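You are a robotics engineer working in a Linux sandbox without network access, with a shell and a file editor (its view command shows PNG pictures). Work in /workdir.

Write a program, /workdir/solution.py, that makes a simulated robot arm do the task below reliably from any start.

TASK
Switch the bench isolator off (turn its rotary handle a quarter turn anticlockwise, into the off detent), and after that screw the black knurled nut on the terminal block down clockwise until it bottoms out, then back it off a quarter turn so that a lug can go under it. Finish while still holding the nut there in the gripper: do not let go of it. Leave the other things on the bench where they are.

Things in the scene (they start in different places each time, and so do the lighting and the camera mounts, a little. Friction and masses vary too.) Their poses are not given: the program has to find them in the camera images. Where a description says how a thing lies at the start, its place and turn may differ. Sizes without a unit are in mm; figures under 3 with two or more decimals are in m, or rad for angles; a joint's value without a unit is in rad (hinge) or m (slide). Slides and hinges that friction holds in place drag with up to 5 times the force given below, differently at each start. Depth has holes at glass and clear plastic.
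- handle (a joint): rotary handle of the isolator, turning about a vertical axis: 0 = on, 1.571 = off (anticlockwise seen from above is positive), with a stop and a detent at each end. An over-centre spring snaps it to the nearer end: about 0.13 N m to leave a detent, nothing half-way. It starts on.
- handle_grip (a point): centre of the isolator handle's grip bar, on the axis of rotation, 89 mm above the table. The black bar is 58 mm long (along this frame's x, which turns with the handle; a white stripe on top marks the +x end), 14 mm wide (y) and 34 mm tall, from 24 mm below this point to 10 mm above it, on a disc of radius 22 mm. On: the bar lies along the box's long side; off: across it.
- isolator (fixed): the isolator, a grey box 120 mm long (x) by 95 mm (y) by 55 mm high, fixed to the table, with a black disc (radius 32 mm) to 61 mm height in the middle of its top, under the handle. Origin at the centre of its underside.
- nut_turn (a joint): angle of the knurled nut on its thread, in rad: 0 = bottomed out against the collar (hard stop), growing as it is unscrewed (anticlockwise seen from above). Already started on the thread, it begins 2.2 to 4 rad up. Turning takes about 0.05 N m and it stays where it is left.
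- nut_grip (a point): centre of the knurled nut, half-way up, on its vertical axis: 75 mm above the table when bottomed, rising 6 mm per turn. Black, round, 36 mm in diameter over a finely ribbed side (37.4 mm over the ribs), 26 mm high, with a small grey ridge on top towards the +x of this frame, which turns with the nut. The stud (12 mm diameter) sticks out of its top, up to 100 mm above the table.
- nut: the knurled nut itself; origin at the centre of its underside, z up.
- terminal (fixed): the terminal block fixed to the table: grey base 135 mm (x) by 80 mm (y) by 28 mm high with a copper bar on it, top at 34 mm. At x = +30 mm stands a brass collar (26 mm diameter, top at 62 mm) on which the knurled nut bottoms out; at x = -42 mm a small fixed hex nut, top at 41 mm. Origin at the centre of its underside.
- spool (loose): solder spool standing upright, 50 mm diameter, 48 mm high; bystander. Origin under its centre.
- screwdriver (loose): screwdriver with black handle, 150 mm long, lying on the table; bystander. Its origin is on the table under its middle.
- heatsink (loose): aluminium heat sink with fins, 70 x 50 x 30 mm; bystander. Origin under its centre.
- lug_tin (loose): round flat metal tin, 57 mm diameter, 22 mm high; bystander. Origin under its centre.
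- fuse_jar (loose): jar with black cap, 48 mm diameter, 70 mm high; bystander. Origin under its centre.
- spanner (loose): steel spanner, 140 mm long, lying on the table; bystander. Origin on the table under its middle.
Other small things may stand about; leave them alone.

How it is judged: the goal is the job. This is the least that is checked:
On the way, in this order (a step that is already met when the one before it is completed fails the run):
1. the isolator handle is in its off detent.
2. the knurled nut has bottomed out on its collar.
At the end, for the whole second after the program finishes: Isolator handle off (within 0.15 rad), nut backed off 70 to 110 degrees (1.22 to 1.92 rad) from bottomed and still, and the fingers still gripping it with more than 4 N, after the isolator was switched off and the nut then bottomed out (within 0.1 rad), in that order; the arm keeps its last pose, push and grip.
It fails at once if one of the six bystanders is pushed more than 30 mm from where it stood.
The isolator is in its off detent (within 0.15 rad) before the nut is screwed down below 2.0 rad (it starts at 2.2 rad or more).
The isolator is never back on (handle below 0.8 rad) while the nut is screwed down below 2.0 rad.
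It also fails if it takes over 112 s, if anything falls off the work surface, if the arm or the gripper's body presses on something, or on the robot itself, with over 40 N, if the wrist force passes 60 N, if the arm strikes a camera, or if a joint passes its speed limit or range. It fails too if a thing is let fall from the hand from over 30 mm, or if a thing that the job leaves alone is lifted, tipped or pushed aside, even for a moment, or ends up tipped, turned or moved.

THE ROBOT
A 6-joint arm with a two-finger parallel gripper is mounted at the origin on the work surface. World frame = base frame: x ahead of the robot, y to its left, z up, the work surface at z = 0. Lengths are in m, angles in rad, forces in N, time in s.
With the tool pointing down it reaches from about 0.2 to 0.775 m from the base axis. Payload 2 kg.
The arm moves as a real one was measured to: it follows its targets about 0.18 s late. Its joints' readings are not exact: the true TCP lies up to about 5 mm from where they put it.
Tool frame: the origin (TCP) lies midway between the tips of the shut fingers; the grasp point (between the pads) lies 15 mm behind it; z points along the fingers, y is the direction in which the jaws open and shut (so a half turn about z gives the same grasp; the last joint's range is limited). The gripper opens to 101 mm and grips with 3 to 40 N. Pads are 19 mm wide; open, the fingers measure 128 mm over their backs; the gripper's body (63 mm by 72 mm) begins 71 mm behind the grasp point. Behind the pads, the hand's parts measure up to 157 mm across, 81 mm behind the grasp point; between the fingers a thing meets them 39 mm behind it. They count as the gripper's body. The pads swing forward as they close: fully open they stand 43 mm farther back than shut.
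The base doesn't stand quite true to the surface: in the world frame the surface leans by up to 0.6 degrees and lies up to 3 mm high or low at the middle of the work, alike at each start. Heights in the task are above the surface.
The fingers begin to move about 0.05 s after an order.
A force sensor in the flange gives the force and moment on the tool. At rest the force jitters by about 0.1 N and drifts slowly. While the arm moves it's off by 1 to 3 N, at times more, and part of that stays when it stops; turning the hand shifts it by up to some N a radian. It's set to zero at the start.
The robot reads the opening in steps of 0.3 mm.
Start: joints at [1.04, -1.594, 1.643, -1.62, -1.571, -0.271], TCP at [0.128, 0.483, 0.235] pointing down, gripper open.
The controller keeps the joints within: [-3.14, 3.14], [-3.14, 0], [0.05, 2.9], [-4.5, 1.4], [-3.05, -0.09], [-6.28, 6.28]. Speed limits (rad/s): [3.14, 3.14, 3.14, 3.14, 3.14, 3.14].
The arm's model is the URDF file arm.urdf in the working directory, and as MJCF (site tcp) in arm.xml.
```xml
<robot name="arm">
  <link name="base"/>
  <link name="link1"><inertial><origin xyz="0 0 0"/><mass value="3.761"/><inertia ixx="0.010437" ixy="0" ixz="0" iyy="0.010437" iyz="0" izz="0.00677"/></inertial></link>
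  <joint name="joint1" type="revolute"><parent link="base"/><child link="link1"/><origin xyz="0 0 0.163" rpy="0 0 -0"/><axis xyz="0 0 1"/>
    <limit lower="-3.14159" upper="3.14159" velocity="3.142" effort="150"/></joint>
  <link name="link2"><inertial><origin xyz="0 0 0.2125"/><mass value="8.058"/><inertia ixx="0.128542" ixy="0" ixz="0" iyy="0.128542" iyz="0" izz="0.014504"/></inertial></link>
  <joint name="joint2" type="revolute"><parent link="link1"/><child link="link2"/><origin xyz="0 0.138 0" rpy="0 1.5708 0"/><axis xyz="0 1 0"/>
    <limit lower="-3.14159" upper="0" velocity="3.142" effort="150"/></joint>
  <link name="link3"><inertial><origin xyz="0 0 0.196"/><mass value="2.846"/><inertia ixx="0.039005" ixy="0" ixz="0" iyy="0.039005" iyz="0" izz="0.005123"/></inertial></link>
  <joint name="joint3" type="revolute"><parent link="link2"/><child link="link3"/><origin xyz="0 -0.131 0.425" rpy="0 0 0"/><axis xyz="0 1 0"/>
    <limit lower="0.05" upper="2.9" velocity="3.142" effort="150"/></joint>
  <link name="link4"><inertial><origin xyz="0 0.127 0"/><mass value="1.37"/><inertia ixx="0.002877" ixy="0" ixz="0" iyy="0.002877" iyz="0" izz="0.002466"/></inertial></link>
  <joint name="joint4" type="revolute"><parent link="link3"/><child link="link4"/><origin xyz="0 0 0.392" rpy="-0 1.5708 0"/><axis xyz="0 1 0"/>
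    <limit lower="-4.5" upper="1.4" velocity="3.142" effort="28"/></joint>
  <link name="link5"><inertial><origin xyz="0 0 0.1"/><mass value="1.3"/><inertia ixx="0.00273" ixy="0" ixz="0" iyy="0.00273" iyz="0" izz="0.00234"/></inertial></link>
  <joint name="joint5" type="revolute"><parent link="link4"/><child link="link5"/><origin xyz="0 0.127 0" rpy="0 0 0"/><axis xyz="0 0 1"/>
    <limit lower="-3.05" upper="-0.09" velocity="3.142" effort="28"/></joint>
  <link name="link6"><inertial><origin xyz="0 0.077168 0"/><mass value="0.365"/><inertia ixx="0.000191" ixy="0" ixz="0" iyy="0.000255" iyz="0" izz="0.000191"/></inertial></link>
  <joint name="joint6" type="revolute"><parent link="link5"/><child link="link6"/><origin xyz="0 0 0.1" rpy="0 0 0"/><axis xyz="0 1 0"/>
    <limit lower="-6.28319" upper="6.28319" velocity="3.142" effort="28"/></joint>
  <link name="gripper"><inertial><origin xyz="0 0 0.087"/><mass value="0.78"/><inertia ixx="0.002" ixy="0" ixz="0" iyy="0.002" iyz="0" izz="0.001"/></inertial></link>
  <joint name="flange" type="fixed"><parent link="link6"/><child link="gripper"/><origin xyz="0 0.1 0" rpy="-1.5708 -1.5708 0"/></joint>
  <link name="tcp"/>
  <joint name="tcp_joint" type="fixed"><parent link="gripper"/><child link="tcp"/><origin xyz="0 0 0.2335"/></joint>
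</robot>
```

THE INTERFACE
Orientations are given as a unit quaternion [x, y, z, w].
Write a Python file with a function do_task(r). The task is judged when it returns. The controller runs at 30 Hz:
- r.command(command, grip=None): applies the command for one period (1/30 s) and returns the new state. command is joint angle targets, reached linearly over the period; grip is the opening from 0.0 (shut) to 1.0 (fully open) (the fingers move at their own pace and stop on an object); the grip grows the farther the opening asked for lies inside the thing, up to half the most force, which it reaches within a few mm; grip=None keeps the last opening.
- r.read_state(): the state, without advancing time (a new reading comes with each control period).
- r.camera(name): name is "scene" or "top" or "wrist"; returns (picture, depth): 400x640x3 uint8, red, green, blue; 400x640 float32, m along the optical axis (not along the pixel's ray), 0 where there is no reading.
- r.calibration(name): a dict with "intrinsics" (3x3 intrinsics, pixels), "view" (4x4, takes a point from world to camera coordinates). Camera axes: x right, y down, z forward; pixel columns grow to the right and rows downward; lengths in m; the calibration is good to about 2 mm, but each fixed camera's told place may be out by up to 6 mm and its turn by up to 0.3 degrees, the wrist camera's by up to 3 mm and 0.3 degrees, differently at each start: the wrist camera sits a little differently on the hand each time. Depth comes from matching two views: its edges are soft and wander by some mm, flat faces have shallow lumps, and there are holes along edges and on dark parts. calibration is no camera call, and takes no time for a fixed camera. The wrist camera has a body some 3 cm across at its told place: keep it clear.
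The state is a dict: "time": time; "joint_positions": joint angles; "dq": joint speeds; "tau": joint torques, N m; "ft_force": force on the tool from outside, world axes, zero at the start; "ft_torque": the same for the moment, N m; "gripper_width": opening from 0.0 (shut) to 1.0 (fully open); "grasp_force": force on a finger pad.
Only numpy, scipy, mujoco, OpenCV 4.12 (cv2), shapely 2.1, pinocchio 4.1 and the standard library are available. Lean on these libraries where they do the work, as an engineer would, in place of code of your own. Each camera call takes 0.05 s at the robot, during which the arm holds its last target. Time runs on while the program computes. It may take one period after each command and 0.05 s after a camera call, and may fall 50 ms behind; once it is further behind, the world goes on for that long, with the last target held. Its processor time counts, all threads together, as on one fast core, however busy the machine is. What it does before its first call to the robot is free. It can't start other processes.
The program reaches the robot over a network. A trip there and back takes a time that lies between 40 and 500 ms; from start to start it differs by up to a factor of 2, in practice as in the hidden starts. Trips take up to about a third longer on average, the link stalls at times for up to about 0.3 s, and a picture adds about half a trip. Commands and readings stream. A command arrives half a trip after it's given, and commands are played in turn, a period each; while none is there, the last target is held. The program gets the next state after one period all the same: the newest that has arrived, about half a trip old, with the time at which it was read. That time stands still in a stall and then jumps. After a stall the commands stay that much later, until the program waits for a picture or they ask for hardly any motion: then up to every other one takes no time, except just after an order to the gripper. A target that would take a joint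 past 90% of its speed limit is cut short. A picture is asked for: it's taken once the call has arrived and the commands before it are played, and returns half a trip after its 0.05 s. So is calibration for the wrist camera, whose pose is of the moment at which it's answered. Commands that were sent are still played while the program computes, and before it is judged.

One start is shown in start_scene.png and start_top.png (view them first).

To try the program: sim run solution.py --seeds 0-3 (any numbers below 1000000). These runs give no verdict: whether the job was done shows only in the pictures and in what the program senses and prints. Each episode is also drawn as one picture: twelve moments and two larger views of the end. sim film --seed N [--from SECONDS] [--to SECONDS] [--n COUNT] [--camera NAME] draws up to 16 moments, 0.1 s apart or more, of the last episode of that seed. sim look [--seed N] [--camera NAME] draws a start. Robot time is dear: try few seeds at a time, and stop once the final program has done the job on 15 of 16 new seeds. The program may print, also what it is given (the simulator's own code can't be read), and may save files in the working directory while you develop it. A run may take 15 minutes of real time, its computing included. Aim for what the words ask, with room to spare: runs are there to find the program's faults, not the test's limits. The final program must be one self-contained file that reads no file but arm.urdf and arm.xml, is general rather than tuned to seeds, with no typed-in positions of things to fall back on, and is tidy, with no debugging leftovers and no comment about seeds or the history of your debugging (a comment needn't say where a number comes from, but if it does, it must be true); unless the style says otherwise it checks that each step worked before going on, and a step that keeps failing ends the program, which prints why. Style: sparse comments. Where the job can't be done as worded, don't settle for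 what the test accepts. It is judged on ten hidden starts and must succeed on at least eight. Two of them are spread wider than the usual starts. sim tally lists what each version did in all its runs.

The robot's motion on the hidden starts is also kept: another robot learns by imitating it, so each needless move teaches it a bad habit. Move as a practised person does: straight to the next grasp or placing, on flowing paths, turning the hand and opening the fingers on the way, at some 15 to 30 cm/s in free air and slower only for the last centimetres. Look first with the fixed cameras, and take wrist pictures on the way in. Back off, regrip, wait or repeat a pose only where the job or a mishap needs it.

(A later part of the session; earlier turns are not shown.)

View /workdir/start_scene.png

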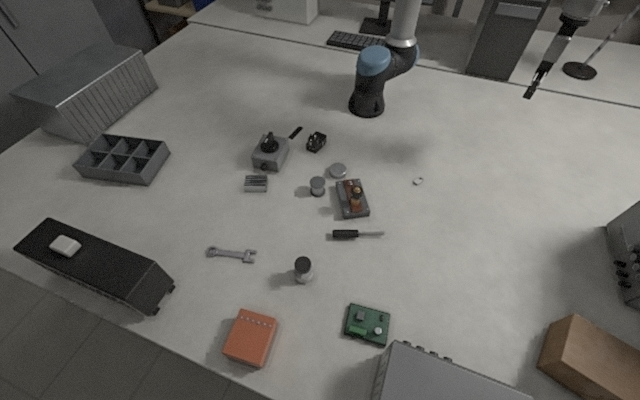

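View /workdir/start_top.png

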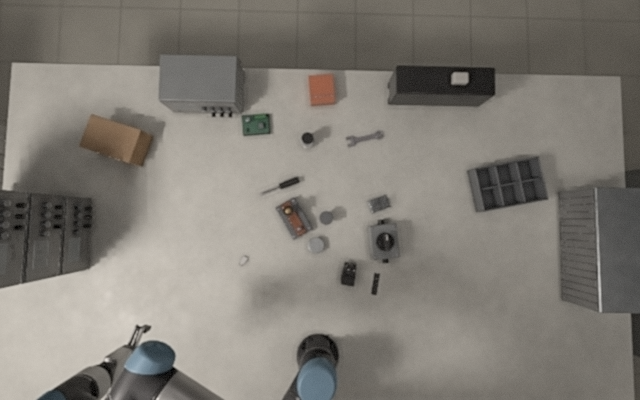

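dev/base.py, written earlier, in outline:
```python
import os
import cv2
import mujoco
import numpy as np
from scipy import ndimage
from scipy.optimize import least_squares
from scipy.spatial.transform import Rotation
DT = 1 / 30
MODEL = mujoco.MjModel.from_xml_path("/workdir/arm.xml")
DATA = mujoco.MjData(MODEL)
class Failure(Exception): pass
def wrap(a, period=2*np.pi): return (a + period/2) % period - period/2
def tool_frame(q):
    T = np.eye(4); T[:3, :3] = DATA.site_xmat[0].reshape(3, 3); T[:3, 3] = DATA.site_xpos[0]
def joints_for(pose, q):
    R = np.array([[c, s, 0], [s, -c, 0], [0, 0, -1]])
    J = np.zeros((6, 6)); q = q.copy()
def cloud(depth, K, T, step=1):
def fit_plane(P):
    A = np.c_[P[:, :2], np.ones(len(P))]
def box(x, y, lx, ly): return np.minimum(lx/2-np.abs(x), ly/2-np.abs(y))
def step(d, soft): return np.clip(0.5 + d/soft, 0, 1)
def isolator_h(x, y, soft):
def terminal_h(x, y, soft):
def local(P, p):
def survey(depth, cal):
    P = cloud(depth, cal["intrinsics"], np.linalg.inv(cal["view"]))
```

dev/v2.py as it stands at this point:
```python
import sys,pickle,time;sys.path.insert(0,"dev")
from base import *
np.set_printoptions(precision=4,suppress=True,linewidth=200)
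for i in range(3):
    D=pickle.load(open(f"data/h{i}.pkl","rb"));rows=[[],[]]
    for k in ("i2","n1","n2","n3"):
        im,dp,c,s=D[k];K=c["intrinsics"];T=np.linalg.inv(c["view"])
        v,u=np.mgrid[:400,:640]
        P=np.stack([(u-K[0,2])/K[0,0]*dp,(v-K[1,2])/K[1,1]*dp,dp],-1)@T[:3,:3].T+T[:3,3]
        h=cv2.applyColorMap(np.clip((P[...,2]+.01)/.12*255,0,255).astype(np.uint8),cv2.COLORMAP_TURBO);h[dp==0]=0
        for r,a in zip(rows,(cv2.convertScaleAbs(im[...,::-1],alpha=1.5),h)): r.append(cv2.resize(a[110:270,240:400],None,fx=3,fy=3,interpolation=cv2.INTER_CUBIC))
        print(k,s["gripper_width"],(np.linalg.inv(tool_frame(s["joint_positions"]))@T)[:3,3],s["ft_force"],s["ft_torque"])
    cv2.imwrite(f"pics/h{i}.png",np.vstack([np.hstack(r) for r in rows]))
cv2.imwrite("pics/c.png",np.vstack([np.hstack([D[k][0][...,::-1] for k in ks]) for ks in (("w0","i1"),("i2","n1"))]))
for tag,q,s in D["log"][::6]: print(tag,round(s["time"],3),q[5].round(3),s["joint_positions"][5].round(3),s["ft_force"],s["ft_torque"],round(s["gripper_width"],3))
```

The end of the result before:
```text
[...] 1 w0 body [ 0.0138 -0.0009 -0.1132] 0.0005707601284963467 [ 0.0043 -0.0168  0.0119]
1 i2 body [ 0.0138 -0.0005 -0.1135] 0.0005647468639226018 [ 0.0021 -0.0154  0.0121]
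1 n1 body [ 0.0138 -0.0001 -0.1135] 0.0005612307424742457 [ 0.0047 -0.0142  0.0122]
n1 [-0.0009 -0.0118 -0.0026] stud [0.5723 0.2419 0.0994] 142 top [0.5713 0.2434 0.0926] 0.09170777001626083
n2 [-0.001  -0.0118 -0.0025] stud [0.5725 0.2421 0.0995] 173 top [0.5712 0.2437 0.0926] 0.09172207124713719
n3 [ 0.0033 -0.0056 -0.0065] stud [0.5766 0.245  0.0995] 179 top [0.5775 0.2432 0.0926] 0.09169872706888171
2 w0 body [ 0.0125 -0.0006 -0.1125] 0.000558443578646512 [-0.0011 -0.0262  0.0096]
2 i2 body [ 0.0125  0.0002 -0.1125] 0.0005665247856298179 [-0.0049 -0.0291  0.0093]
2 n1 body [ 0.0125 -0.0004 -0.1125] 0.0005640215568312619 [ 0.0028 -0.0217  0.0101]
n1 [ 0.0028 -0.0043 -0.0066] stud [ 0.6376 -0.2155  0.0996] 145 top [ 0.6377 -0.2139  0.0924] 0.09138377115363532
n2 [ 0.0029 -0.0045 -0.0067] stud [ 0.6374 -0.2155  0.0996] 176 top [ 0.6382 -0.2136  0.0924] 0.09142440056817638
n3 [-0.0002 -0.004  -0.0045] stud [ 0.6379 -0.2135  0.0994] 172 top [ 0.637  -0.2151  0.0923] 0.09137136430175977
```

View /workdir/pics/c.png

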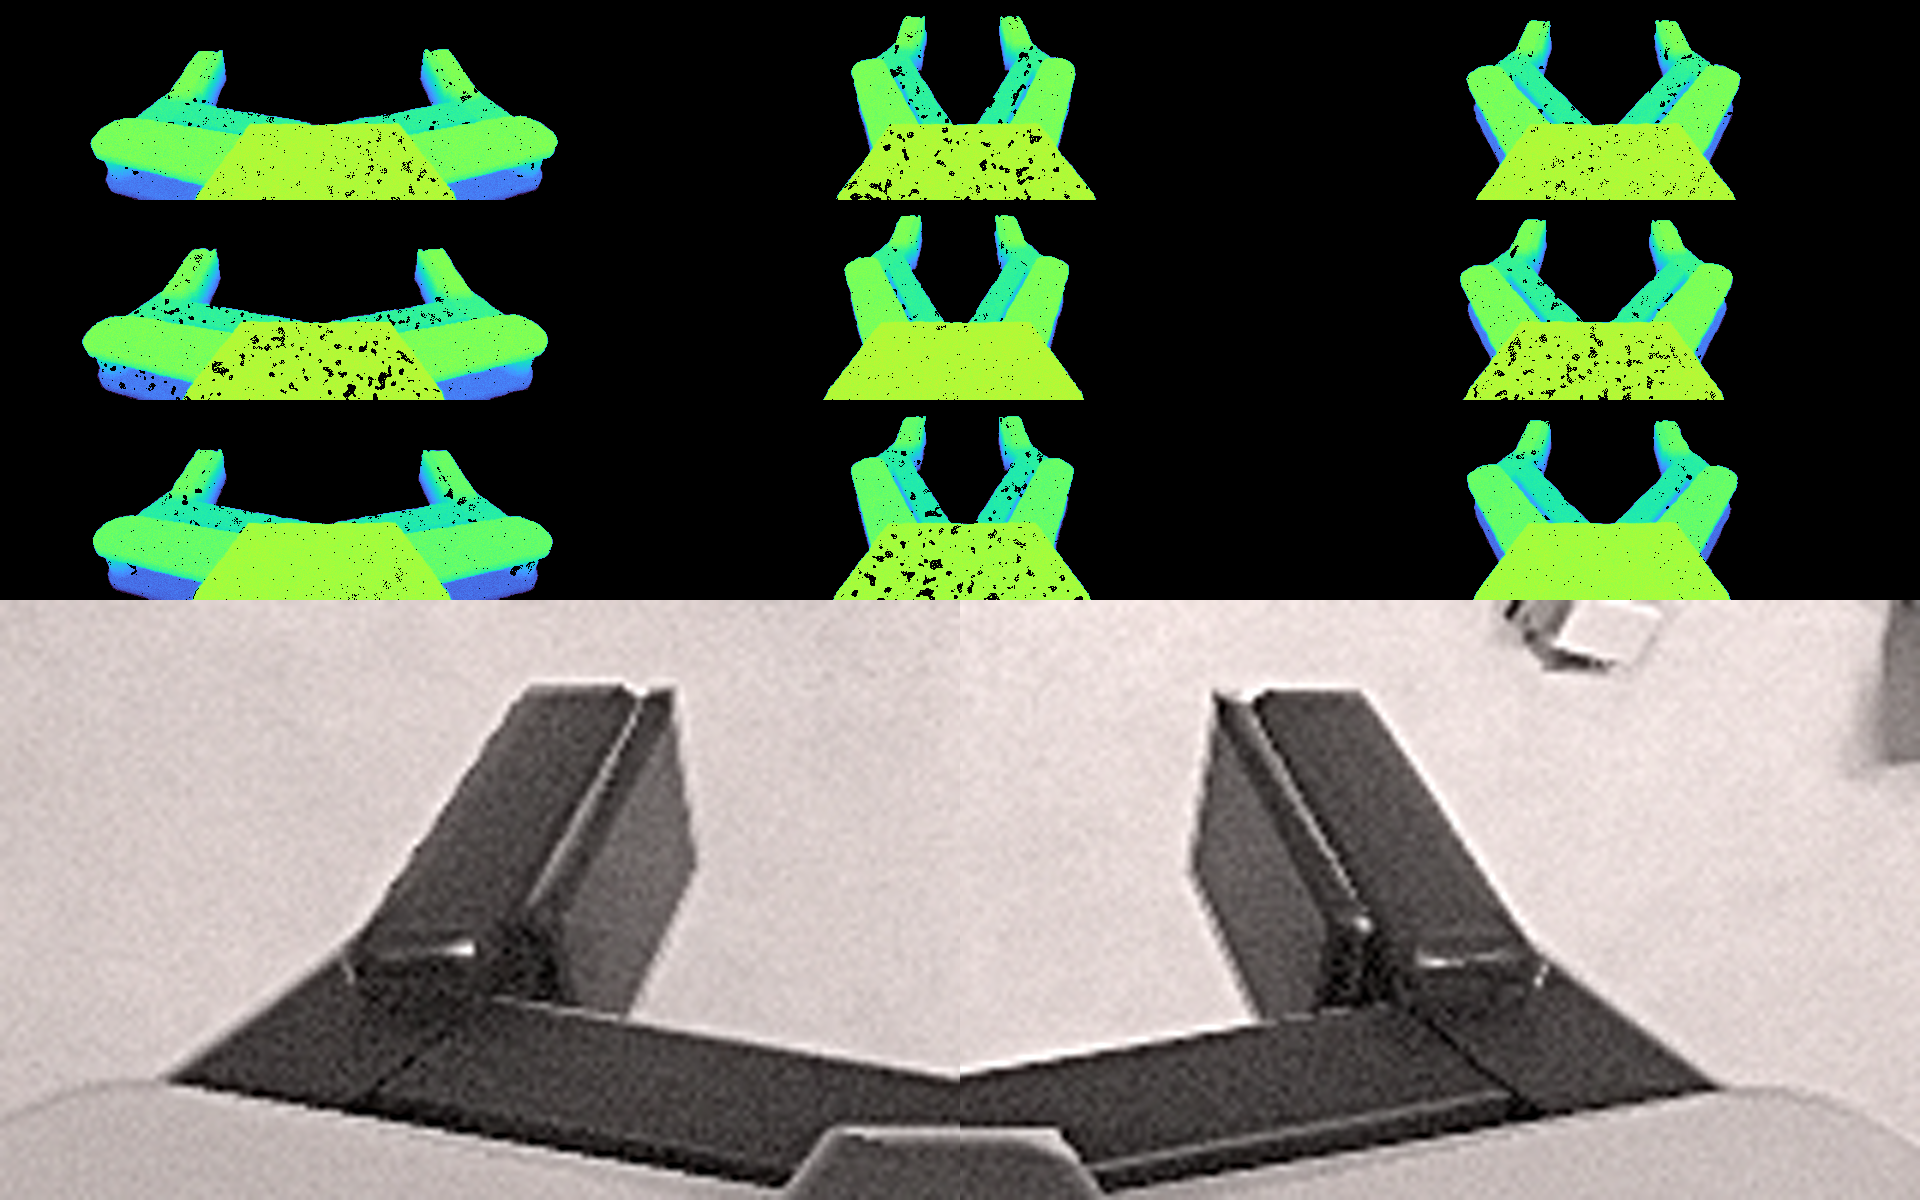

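```bash
cd /workdir; cat > dev/v4.py <<'E'
import sys,pickle,time;sys.path.insert(0,"dev")
from base import *
np.set_printoptions(precision=2,suppress=True,linewidth=200)
def feats(im,dp,K,X):
    v,u=np.mgrid[:400,:640]
    ray=np.stack([(u-K[0,2])/K[0,0],(v-K[1,2])/K[1,1],np.ones_like(dp)],-1)@X[:3,:3].T
    P=ray*dp[...,None]+X[:3,3]
    hand=(dp>0)&(P[...,2]<.01)
    hand=cv2.morphologyEx(hand.astype(np.uint8),cv2.MORPH_CLOSE,np.ones((7,7)))>0
    hand=cv2.morphologyEx(hand.astype(np.uint8),cv2.MORPH_OPEN,np.ones((3,3)))>0
    v0=np.argmax(hand.any(1)); out=[]
    core=cv2.erode(hand.astype(np.uint8),np.ones((5,5)))>0
    for side in (u<320,u>=320):
        m=hand&side&(v<v0+25)
        vt=np.median(np.sort(np.argmax(m,0)[m.any(0)])[:12])
        m=hand&side&(v<vt+22)
        f=P[m&core&(dp>0)]
        x=np.percentile(f[:,0],70)
        S=X[:3,3]+ray*((x-X[0,3])/ray[...,0])[...,None]
        out.append([x,S[m][:,1].mean(),S[m][:,2].max()])
    out=np.array(out)
    S=X[:3,3]+ray*((out[:,0].mean()-X[0,3])/ray[...,0])[...,None]
    rows=range(v0+4,v0+40)
    ys=[]
    for a in rows:
        L=np.where(hand[a,:320])[0];R=np.where(hand[a,320:])[0]+320
        if len(L) and len(R): ys.append((S[a,L[0],1]+S[a,R[-1],1])/2)
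    return np.r_[out.mean(0),np.median(ys),out[0,0]-out[1,0]]*1e3
for i in range(3):
    D=pickle.load(open(f"data/h{i}.pkl","rb"));ps=[];Rs=[]
    for k in ("w0","i1","i2","n1","n2","n3"):
        im,dp,c,s=D[k];K=c["intrinsics"];T=np.linalg.inv(c["view"]);F=tool_frame(s["joint_positions"]);X=np.linalg.inv(F)@T
        print(i,k,feats(im,dp,K,X))
        if k in("n2","n3"):
            P=cloud(dp,K,T);t=D["coarse"][2]
            Q=P[(np.hypot(*(P[:,:2]-t[:2]).T)<.15)&(abs(P[:,2])<.012)];pl=fit_plane(Q);P[:,2]-=P[:,:2]@pl[:2]+pl[2]
            Q=P[(np.hypot(*(P[:,:2]-t[:2]).T)<.03)&(P[:,2]<.11)]
            ps.append(Q[Q[:,2]>.097].mean(0)[:2]);Rs.append(F[:2,:2])
    print("   truth",np.linalg.solve(Rs[0]-Rs[1],ps[0]-ps[1])*1e3)
for i in range(6):
    d=pickle.load(open(f"data/s{i}.pkl","rb"));im,dp,c=d["wrist"];X=np.linalg.inv(tool_frame(d["state"]["joint_positions"]))@np.linalg.inv(c["view"])
    print(i,feats(im,dp,c["intrinsics"],X))
E
python dev/v4.py
```

```text
0 w0 [  9.91   0.72 -46.35   0.86  -0.33]
0 i1 [  9.96   0.66 -46.41   0.68  -0.16]
0 i2 [ 10.02   0.35 -10.66   0.73  -0.17]
0 n1 [ 10.     0.31 -15.71   0.48  -0.13]
0 n2 [ 10.     0.47 -15.69   0.72  -0.1 ]
0 n3 [ 10.     0.38 -15.71   0.69  -0.16]
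   truth [0.18 0.13]
1 w0 [ 10.04  -2.2  -45.23  -2.02  -0.23]
1 i1 [ 10.04  -2.1  -45.23  -2.15  -0.11]
1 i2 [10.07 -2.28 -9.43 -2.42 -0.07]
1 n1 [ 10.08  -2.32 -15.22  -2.23  -0.18]
1 n2 [ 10.2   -2.31 -15.46  -2.29  -0.05]
1 n3 [ 10.18  -2.34 -14.8   -2.26  -0.16]
   truth [-0.07 -2.55]
2 w0 [  8.95   0.23 -44.91   0.23   0.09]
2 i1 [  8.85   0.21 -44.75   0.23   0.16]
2 i2 [ 8.89  0.14 -8.46  0.21  0.  ]
2 n1 [  8.91   0.15 -13.67   0.21   0.32]
2 n2 [  8.86   0.17 -13.57   0.21   0.17]
2 n3 [  8.92   0.29 -13.68   0.21   0.14]
   truth [-1.03  0.18]
0 [  9.91   0.77 -46.35   0.91  -0.18]
1 [ 10.04  -2.18 -45.67  -2.13  -0.32]
2 [  8.87   0.24 -44.79   0.02   0.13]
3 [ 11.66  -0.13 -46.38  -0.    -0.02]
4 [ 11.19  -0.18 -41.98  -0.    -0.27]
5 [ 13.16   0.34 -43.26   0.44   0.03]
```

```bash
cd /workdir; cat > solution.py <<'E'
"""Switch the isolator off, seat the knurled nut, back it off a quarter turn and keep hold of it.

The hand always points down, so a pose is (x, y, z, yaw) of the TCP.
"""
import os
from collections import deque

import cv2
import mujoco
import numpy as np
from scipy import ndimage
from scipy.optimize import least_squares

cv2.setNumThreads(1)

DT = 1 / 30
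QUARTER = np.pi / 2
TRIES = 3

STROKE = 0.101
FINGER_FACE = 0.010
TRAVEL_SPEED = 0.28
APPROACH_SPEED = 0.14
LOOK_HEIGHT = 0.165
FORCE_LIMIT = 40.0

BAR_WIDTH, BAR_TOP = 0.014, 0.099
BAR_OPENING, BAR_TIP_HEIGHT = 0.042, 0.074
NUT_WIDTH, NUT_TOP, STUD_TOP = 0.037, 0.088, 0.100
NUT_OPENING, NUT_TIP_DEPTH = 0.058, 0.031
LEAD = 0.006 / (2 * np.pi)
SPIN_SPEED, SEAT_SPEED = 1.4, 0.2
SEAT_TORQUE = 0.12


class Failure(Exception):
    pass


def wrap(angle, period=2 * np.pi):
    return (angle + period / 2) % period - period / 2


def progress(length, speed, ramp):
    """Fractions of a move, one per period: cosine ramps on both sides of a steady speed."""
    n = int(np.ceil(max(length / speed + ramp, 2 * ramp) / DT))
    t = (np.arange(n) + 0.5) * DT
    rate = 1 - np.cos(np.pi * np.minimum(np.minimum(t, n * DT - t) / ramp, 1))
    return np.cumsum(rate) / rate.sum()


class Arm:
    def __init__(self, robot):
        folder = os.path.dirname(os.path.abspath(__file__))
        self.model = mujoco.MjModel.from_xml_path(os.path.join(folder, "arm.xml"))
        self.data = mujoco.MjData(self.model)
        self.robot = robot
        self.state = robot.read_state()
        self.q = np.array(self.state["joint_positions"])
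        tool = self.frame(self.q)
        self.pose = np.r_[tool[:3, 3], np.arctan2(tool[1, 0], tool[0, 0])]
        self.grip = None
        self.recent = deque([self.state], maxlen=6)
        self.tare()
        calibration = robot.calibration("wrist")
        self.intrinsics = calibration["intrinsics"]
        self.mount = np.linalg.inv(calibration["view"] @ tool)

    def frame(self, q):
        self.data.qpos[:] = q
        mujoco.mj_kinematics(self.model, self.data)
        tool = np.eye(4)
        tool[:3, :3] = self.data.site("tcp").xmat.reshape(3, 3)
        tool[:3, 3] = self.data.site("tcp").xpos
        return tool

    def joints_for(self, pose):
        c, s = np.cos(pose[3]), np.sin(pose[3])
        rotation = np.array([[c, s, 0], [s, -c, 0], [0, 0, -1]])
        q, jacobian = self.q.copy(), np.zeros((6, 6))
        for _ in range(20):
            tool = self.frame(q)
            error = np.r_[pose[:3] - tool[:3, 3], cv2.Rodrigues(rotation @ tool[:3, :3].T)[0].ravel()]
            if np.abs(error).max() < 2e-5:
                return q
            mujoco.mj_comPos(self.model, self.data)
            mujoco.mj_jacSite(self.model, self.data, jacobian[:3], jacobian[3:], self.model.site("tcp").id)
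            q += np.linalg.solve(jacobian, error)
        raise Failure(f"{np.round(pose[:3], 3)} is out of reach")

    def mean(self, key):
        return np.mean([state[key] for state in self.recent], axis=0)

    def tare(self):
        self.force_zero = self.mean("ft_force")

    @property
    def width(self):
        return self.state["gripper_width"] * STROKE

    @property
    def yaw_behind(self):
        """Commanded yaw minus the newest measured yaw."""
        lag = self.q - self.state["joint_positions"]
        return lag[0] - lag[5]

    def set_opening(self, width):
        self.grip = width / STROKE

    def step(self, pose):
        self.q = self.joints_for(pose)
        self.pose = np.array(pose)
        self.state = self.robot.command(self.q, self.grip)
        self.recent.append(self.state)
        if np.linalg.norm(self.mean("ft_force") - self.force_zero) > FORCE_LIMIT:
            raise Failure("the hand is pressing too hard on something")

    def hold(self, seconds, until=lambda: False):
        for _ in range(round(seconds / DT)):
            if until():
                return True
            self.step(self.pose)
        return until()

    def move(self, goal, speed, via=(), ramp=0.45):
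        """Follow a Bezier curve with the control points `via`, turning the hand on the way."""
        start = self.pose
        u = np.linspace(0, 1, 200)[:, None]
        curve = np.array([start[:3], *via, goal[:3]])[:, None] * np.ones_like(u)
        while len(curve) > 1:
            curve = (1 - u) * curve[:-1] + u * curve[1:]
        curve = curve[0]
        arc = np.r_[0, np.cumsum(np.linalg.norm(np.diff(curve, axis=0), axis=1))]
        turn = goal[3] - start[3]
        for f in progress(max(arc[-1], abs(turn) * speed / SPIN_SPEED), speed, ramp):
            self.step(np.r_[[np.interp(f * arc[-1], arc, axis) for axis in curve.T], start[3] + f * turn])

    def holds(self, width):
        return self.state["grasp_force"] > 8 and abs(self.width - width) < 0.003

    def grasp(self, width):
        self.set_opening(width - 0.010)
        return self.hold(2.0, lambda: self.holds(width))

    def look(self):
        self.hold(0.2)
        picture, depth = self.robot.camera("wrist")
        self.state = self.robot.read_state()
        mount = self.mount.copy()
        mount[:2, 3] -= finger_offset(depth, self.intrinsics, mount)
        return View(picture, depth, self.intrinsics, self.frame(self.state["joint_positions"]) @ mount)


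def rays(shape, intrinsics, camera):
    v, u = np.indices(shape, dtype=np.float32)
    pixels = np.dstack([u, v, np.ones_like(u)])
    return cv2.transform(pixels, camera[:3, :3] @ np.linalg.inv(intrinsics))


def finger_offset(depth, intrinsics, mount):
    """How far the fingertips seem to lie off the tool's axis, which is the error of the camera's mount."""
    ray = rays(depth.shape, intrinsics, mount)
    points = mount[:3, 3] + ray * depth[..., None]
    hand = ((depth > 0) & (points[..., 2] < 0.01)).astype(np.uint8)
    hand = cv2.morphologyEx(hand, cv2.MORPH_CLOSE, np.ones((7, 7)))
    hand = cv2.morphologyEx(hand, cv2.MORPH_OPEN, np.ones((3, 3)))
    core = (cv2.erode(hand, np.ones((5, 5))) > 0) & (depth > 0)
    tip = np.argmax(hand.sum(axis=1) > 12)
    rows = slice(tip, tip + 24)
    centres = []
    for side in (points[rows, :, 1] > 0, ray[rows, :, 1] <= 0):
        pass
    for side in (ray[rows, :, 1] > 0, ray[rows, :, 1] <= 0):
        face = points[rows][core[rows] & side]
        if len(face) < 30:
            return np.zeros(2)
        x = np.percentile(face[:, 0], 70)
        outline = ray[rows][(hand[rows] > 0) & side]
        centres.append([x, mount[1, 3] + np.mean(outline[:, 1] * (x - mount[0, 3]) / outline[:, 0])])
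    offset = np.mean(centres, axis=0) - [FINGER_FACE, 0]
    return offset if np.linalg.norm(offset) < 0.006 else np.zeros(2)


class View:
    def __init__(self, picture, depth, intrinsics, camera):
        self.picture, self.intrinsics, self.camera = picture, intrinsics, camera
        self.cloud = camera[:3, 3] + (rays(depth.shape, intrinsics, camera) * depth[..., None])[depth > 0]

    def around(self, centre, radius):
        """Points near `centre` as (x, y, height over the bench), and the bench's z as a function of xy."""
        near = self.cloud[np.hypot(*(self.cloud[:, :2] - centre).T) < radius]
        low = near[np.abs(near[:, 2]) < 0.025][::8]
        if len(low) < 200:
            raise Failure("the bench is not in the picture")
        basis = np.c_[low[:, :2], np.ones(len(low))]
        plane = np.array([0, 0, np.median(low[:, 2])])
        for tolerance in (0.012, 0.007, 0.004):
            flat = np.abs(low[:, 2] - basis @ plane) < tolerance
            plane = np.linalg.lstsq(basis[flat], low[flat, 2], rcond=None)[0]

        def bench(xy):
            return xy @ plane[:2] + plane[2]

        near[:, 2] -= bench(near[:, :2])
        return near, bench

    def brightness(self, points):
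        pixels = (points - self.camera[:3, 3]) @ self.camera[:3, :3] @ self.intrinsics.T
        grey = cv2.cvtColor(self.picture, cv2.COLOR_RGB2GRAY).astype(np.float32)
        return cv2.remap(grey, (pixels[..., :2] / pixels[..., 2:]).astype(np.float32), None, cv2.INTER_LINEAR)


def local(points, place):
    c, s = np.cos(place[2]), np.sin(place[2])
    dx, dy = points[:, 0] - place[0], points[:, 1] - place[1]
    return c * dx + s * dy, c * dy - s * dx


def block(x, y, length, width, soft):
    return np.clip(0.5 + np.minimum(length / 2 - np.abs(x), width / 2 - np.abs(y)) / soft, 0, 1)


def disc(x, y, radius, soft):
    return np.clip(0.5 + (radius - np.hypot(x, y)) / soft, 0, 1)


def isolator_shape(x, y, soft, off=False):
    bar = block(y, x, 0.058, BAR_WIDTH, soft) if off else block(x, y, 0.058, BAR_WIDTH, soft)
    hub = np.maximum(0.004 * disc(x, y, 0.022, soft), 0.038 * bar)
    return 0.055 * block(x, y, 0.120, 0.095, soft) + 0.006 * disc(x, y, 0.032, soft) + hub


def terminal_shape(x, y, soft):
    """Heights about the nut's axis."""
    return 0.030 * block(x + 0.030, y, 0.135, 0.080, soft) + 0.062 * disc(x, y, NUT_WIDTH / 2, soft)


def fit_shape(shape, points, guess, soft):
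    """The place (x, y, yaw) at which a height model fits best, and the share of its top that agrees."""
    def misfit(place):
        return shape(*local(points, place), soft) - points[:, 2]

    place = least_squares(misfit, guess, loss="soft_l1", f_scale=0.005, x_scale=[1, 1, 20], max_nfev=12).x
    agree = np.abs(misfit(place))[shape(*local(points, place), soft) > 0.025] < 0.008
    return place, agree.mean() if len(agree) > 100 else 0.0


def tall_things(points):
    tall = points[points[:, 2] > 0.080]
    if not len(tall):
        return
    cells = tuple(((tall[:, :2] - tall[:, :2].min(axis=0)) / 0.006).astype(int).T)
    grid = np.zeros(np.max(cells, axis=1) + 1, bool)
    grid[cells] = True
    labels, count = ndimage.label(grid, np.ones((3, 3)))
    for label in range(1, count + 1):
        blob = tall[labels[cells] == label]
        if len(blob) >= 12 and np.ptp(blob[:, :2], axis=0).max() < 0.08 and np.median(blob[:, 2]) < 0.11:
            yield blob[:, :2].mean(axis=0)


def survey(robot):
    """Rough places of the isolator and of the nut's axis, from the fixed cameras."""
    shapes = {"isolator": isolator_shape, "terminal block": terminal_shape}
    found = {name: (None, 0.5) for name in shapes}
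    for camera in ("top", "scene") * 2:
        calibration = robot.calibration(camera)
        view = View(*robot.camera(camera), calibration["intrinsics"], np.linalg.inv(calibration["view"]))
        points, _ = view.around(np.zeros(2), 0.85)
        for centre in tall_things(points):
            near = points[np.hypot(*(points[:, :2] - centre).T) < 0.11]
            for name, shape in shapes.items():
                guesses = [(*centre, yaw) for yaw in np.arange(0, 2 * np.pi, np.pi / 12)]
                guess = min(guesses, key=lambda g: np.abs(shape(*local(near, g), 0.008) - near[:, 2]).sum())
                found[name] = max(found[name], fit_shape(shape, near, guess, 0.008), key=lambda fit: fit[1])
        missing = [name for name, (place, _) in found.items() if place is None]
        if not missing:
            return [place for place, _ in found.values()]
    raise Failure("the fixed cameras do not show the " + " or the ".join(missing))


def find_handle(view, rough):
    """The handle's axis on the bench, the box's yaw and whether the handle is off; None if unclear."""
    points, bench = view.around(rough[:2], 0.16)
    points = points[(np.hypot(*(points[:, :2] - rough[:2]).T) < 0.10) & (points[:, 2] < 0.11)]
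    bar = points[points[:, 2] > BAR_TOP - 0.006]
    if len(bar) < 100:
        return None
    x, y = local(bar, rough)
    off = y.std() > x.std()
    place, share = fit_shape(lambda *args: isolator_shape(*args, off), points[::5],
                             (*bar[:, :2].mean(axis=0), rough[2]), 0.004)
    return (np.r_[place[:2], bench(place[:2])], place[2], off) if share > 0.7 else None


def ridge_yaw(view, top):
    """Direction of the grey ridge on the nut whose top face is centred at `top`, and how much it stands out."""
    yaws = np.radians(np.arange(360))
    radii = np.linspace(0.012, 0.0165, 6)[:, None, None]
    ring = view.brightness(top + [0, 0, 0.001] + radii * np.c_[np.cos(yaws), np.sin(yaws), 0 * yaws])
    profile = ndimage.gaussian_filter1d(np.median(np.log(ring + 5), axis=0), 3, mode="wrap")
    profile -= ndimage.median_filter(profile, 45, mode="wrap")
    peak = np.argmax(profile)
    rival = np.roll(profile, -peak)[20:-20].max()
    return yaws[peak], profile[peak] / max(rival, 1e-3)


def find_nut(view, rough):
    """The centre of the nut's top face and its turn above the collar; None if unclear."""
    points, bench = view.around(rough[:2], 0.16)
    height = points[:, 2]
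    nut = points[(np.hypot(*(points[:, :2] - rough[:2]).T) < 0.045) & (height > 0.082) & (height < 0.11)]
    if len(nut) < 400:
        return None
    stud = nut[nut[:, 2] > np.percentile(nut[:, 2], 97) - 0.003]
    centre = stud[:, :2].mean(axis=0)
    if np.linalg.norm(centre - nut[:, :2].mean(axis=0)) > 0.006:
        return None
    face = np.median(nut[np.abs(np.hypot(*(nut[:, :2] - centre).T) - 0.013) < 0.003, 2])
    top = np.r_[centre, bench(centre) + face]
    turn = (STUD_TOP - NUT_TOP - (np.median(stud[:, 2]) - face)) / LEAD
    yaw, clarity = ridge_yaw(view, top)
    by_ridge = turn + wrap(yaw - rough[2] - turn)
    print("nut", top, turn, by_ridge, clarity)
    return top, by_ridge if clarity > 1.5 and abs(by_ridge - turn) < 0.8 else turn - 0.4


def travel(arm, xy, yaw, opening):
    """Go to the looking height over `xy`, rising clear first and keeping away from the base."""
    start, goal = arm.pose[:3], np.r_[xy, LOOK_HEIGHT]
    middle = (start + goal) / 2
    middle[:2] *= max(1, 0.36 / np.linalg.norm(middle[:2]))
    via = [middle]
    if start[2] < LOOK_HEIGHT - 0.02:
        via = [np.r_[start[:2], z] for z in (0.14, 0.17, 0.19)] + [np.r_[middle[:2], LOOK_HEIGHT]]
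    arm.set_opening(opening)
    arm.move(np.r_[goal, yaw], TRAVEL_SPEED, via, ramp=0.55)


def descend(arm, goal):
    arm.tare()
    arm.move(goal, APPROACH_SPEED, [np.r_[goal[:2], arm.pose[2] - drop] for drop in (0.02, 0.04)], ramp=0.35)


def release(arm, opening):
    arm.set_opening(opening)
    arm.hold(0.15)


def bearing(xy):
    return np.arctan2(xy[1], xy[0])


def switch_off(arm, rough):
    swung = arm.pose[3] + bearing(rough) - bearing(arm.pose)
    yaw = swung + wrap(rough[2] - swung, np.pi)
    for _ in range(TRIES):
        travel(arm, rough[:2], yaw, BAR_OPENING)
        seen = find_handle(arm.look(), rough)
        if seen is None:
            problem = "the wrist camera does not show the isolator"
            continue
        axis, box_yaw, off = seen
        if off:
            return
        on = np.r_[axis + [0, 0, BAR_TIP_HEIGHT], yaw + wrap(box_yaw - yaw, np.pi)]
        descend(arm, on)
        problem = "the fingers did not close on the handle"
        if arm.grasp(BAR_WIDTH):
            arm.move(on + [0, 0, 0, QUARTER], APPROACH_SPEED, ramp=0.35)
            # A bar that stayed behind would have prised the jaws apart.
            if arm.hold(1.5, lambda: abs(arm.yaw_behind) < 0.05 and arm.holds(BAR_WIDTH)):
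                release(arm, NUT_OPENING)
                return
            problem = "the handle did not follow the hand"
        release(arm, NUT_OPENING)
    raise Failure(problem)


def screw(arm, angle):
    """Turn the hand anticlockwise by `angle` within one period, following the thread."""
    arm.step(arm.pose + [0, 0, LEAD * angle, angle])


def seat_nut(arm, turn):
    start, speed = arm.pose[3], 0.0
    history = []
    while arm.q[5] < 6.1 and start - arm.pose[3] < turn + 1.2:
        left = turn - (start - arm.pose[3])
        speed = min(speed + 3.0 * DT, SPIN_SPEED, np.sqrt(SEAT_SPEED ** 2 + 2 * 2.0 * max(left - 0.12, 0)))
        screw(arm, -speed * DT)
        done = start - arm.pose[3] + arm.yaw_behind
        history.append((done, arm.state["ft_torque"][2]))
        angles, torques = np.array(history).T
        drag = torques[(angles > max(0.3, done - 0.7)) & (angles < done - 0.15)]
        if len(drag) > 4 and torques[-3:].min() > np.median(drag) + SEAT_TORQUE:
            return True
    return False


def set_nut(arm, rough):
    yaw = arm.pose[3] + max(0, arm.q[5] + bearing(rough) - bearing(arm.pose))
    for _ in range(TRIES):
        travel(arm, rough[:2], yaw, NUT_OPENING)
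        seen = find_nut(arm.look(), rough)
        if seen is None:
            problem = "the wrist camera does not show the nut"
            continue
        top, turn = seen
        descend(arm, np.r_[top - [0, 0, NUT_TIP_DEPTH], yaw])
        problem = "the fingers did not close on the nut"
        if arm.grasp(NUT_WIDTH):
            if seat_nut(arm, turn):
                arm.move(arm.pose + [0, 0, LEAD * QUARTER, QUARTER], APPROACH_SPEED, ramp=0.35)
                arm.hold(1.5, lambda: abs(arm.yaw_behind) < 0.005)
                arm.look()
                return
            problem = "the nut did not bottom out"
        release(arm, NUT_OPENING)
    raise Failure(problem)


def do_task(r):
    try:
        arm = Arm(r)
        isolator, terminal = survey(r)
        switch_off(arm, isolator)
        set_nut(arm, terminal)
        print("Done: isolator off, nut seated, backed off and still held.")
    except Failure as reason:
        print(f"Stopped: {reason}.")
E
python - <<'E'
s=open("/workdir/solution.py").read()
s=s.replace("""    for side in (points[rows, :, 1] > 0, ray[rows, :, 1] <= 0):
        pass
""","")
open("/workdir/solution.py","w").write(s)
E
cat > dev/t2.py <<'E'
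import sys,pickle,time;sys.path.insert(0,".")
from solution import *
np.set_printoptions(precision=4,suppress=True,linewidth=200)
class R:
    def __init__(s,D): s.D=D
    def read_state(s): return s.D["w0"][3]
    def calibration(s,n): return s.D["w0" if n=="wrist" else n][2]
    def camera(s,n): return s.D[n][:2]
rows=[]
for i in range(3):
    D=pickle.load(open(f"data/h{i}.pkl","rb"));r=R(D);a=Arm(r);t=time.time();iso,ter=survey(r);print(iso,ter,time.time()-t);row=[]
    for k in ("i1","i2","n1","n2","n3"):
        im,dp,c,s=D[k];t=time.time();m=a.mount.copy();o=finger_offset(dp,a.intrinsics,m);m[:2,3]-=o;t1=time.time()
        v=View(im,dp,a.intrinsics,a.frame(s["joint_positions"])@m);t2=time.time()
        res=(find_handle(v,iso) if k[0]=="i" else find_nut(v,ter));print(k,o*1e3,res,round(t1-t,3),round(t2-t1,3),round(time.time()-t2,3))
        g=np.arange(-200,200)*.0002;X,Y=np.meshgrid(g,-g)
        if k[0]=="i":
            c_,s_=np.cos(res[1]),np.sin(res[1])
            for h in ((.061,) if k=="i1" else (.061,.099)):
                o=v.brightness(res[0]+np.dstack([c_*X-s_*Y,s_*X+c_*Y,0*X+h]));o=cv2.cvtColor(cv2.convertScaleAbs(o,alpha=2.2),cv2.COLOR_GRAY2BGR)
                if h<.07: cv2.circle(o,(200,200),160,(0,0,255))
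                else: cv2.rectangle(o,(55,165),(345,235),(0,0,255))
                row.append(o)
        elif k!="n2":
            o=v.brightness(res[0]+np.dstack([X,Y,0*X])*.6);o=cv2.cvtColor(cv2.convertScaleAbs(o,alpha=2.2),cv2.COLOR_GRAY2BGR)
            for rr in (.018,.010): cv2.circle(o,(200,200),int(rr/.00012),(0,0,255))
            an=res[1]+ter[2];cv2.line(o,(200,200),(int(200+80*np.cos(an)),int(200-80*np.sin(an))),(0,255,0));row.append(o)
    rows.append(np.hstack(row))
cv2.imwrite("pics/c.png",np.vstack(rows))
E
OMP_NUM_THREADS=1 python dev/t2.py
```

View /workdir/pics/c.png

```text
[0.574  0.1658 2.3861] [ 0.5568 -0.154   0.1514] 0.04744672775268555
i1 [-0.0499  0.623 ] (array([ 0.5663,  0.1636, -0.0043]), np.float64(2.4119369127839794), np.False_) 0.003 0.004 0.012
i2 [0.0213 0.3696] (array([ 0.566 ,  0.1633, -0.0043]), np.float64(2.4085696934030314), np.False_) 0.004 0.005 0.017
nut [ 0.5473 -0.1526  0.0889] 4.245546792685455 3.653441541057607 4.9338555
n1 [-0.0278  0.3025] (array([ 0.5473, -0.1526,  0.0889]), np.float64(3.653441541057607)) 0.004 0.006 0.011
nut [ 0.5474 -0.1528  0.0887] 4.093305643611714 3.653441541057607 9.078357
n2 [-0.0342  0.46  ] (array([ 0.5474, -0.1528,  0.0887]), np.float64(3.653441541057607)) 0.008 0.006 0.013
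nut [ 0.5475 -0.1534  0.0887] 3.973041198870792 3.6708948335775506 8.755692
n3 [-0.0075  0.3946] (array([ 0.5475, -0.1534,  0.0887]), np.float64(3.6708948335775506)) 0.003 0.006 0.01
[ 0.4048 -0.2128  3.9163] [0.5738 0.2547 0.0709] 0.06051826477050781
i1 [ 0.0327 -2.1562] (array([ 0.4028, -0.2194, -0.0044]), np.float64(3.9516486128870896), np.False_) 0.004 0.007 0.025
i2 [ 0.0698 -2.2775] (array([ 0.4026, -0.2195, -0.0044]), np.float64(3.9482056726436316), np.False_) 0.007 0.006 0.017
nut [0.574  0.2435 0.0855] 4.084840444295118 3.6117065467925866 7.308125
n1 [ 0.0666 -2.2693] (array([0.574 , 0.2435, 0.0855]), np.float64(3.6117065467925866)) 0.004 0.006 0.01
nut [0.5743 0.2435 0.0856] 4.071681538057065 3.6117065467925866 16.76249
n2 [ 0.1945 -2.2714] (array([0.5743, 0.2435, 0.0856]), np.float64(3.6117065467925866)) 0.004 0.006 0.011
nut [0.5744 0.2442 0.0855] 4.004837688429443 3.5418933767128133 10.080683
n3 [ 0.1695 -2.3303] (array([0.5744, 0.2442, 0.0855]), np.float64(3.5418933767128133)) 0.003 0.006 0.01
[0.4881 0.2909 2.9083] [ 0.6492 -0.215   5.9518] 0.05631756782531738
i1 [-1.1917  0.2458] (array([ 0.4789,  0.2878, -0.0077]), np.float64(2.907952549784133), np.False_) 0.004 0.006 0.017
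i2 [-1.1049  0.1434] (array([ 0.4788,  0.2875, -0.0077]), np.float64(2.9053624220469443), np.False_) 0.004 0.006 0.017
nut [ 0.6376 -0.2144  0.0873] 3.644009009334648 3.2111446910907757 11.286585
n1 [-1.0868  0.1866] (array([ 0.6376, -0.2144,  0.0873]), np.float64(3.2111446910907757)) 0.004 0.006 0.01
nut [ 0.6375 -0.2144  0.0873] 3.5980556882536003 3.2111446910907766 21.297667
n2 [-1.1563  0.1766] (array([ 0.6375, -0.2144,  0.0873]), np.float64(3.2111446910907766)) 0.004 0.006 0.01
nut [ 0.6375 -0.2146  0.0873] 3.718256746123596 3.1413315210110033 14.973459
n3 [-1.089   0.3145] (array([ 0.6375, -0.2146,  0.0873]), np.float64(3.1413315210110033)) 0.003 0.006 0.01
```

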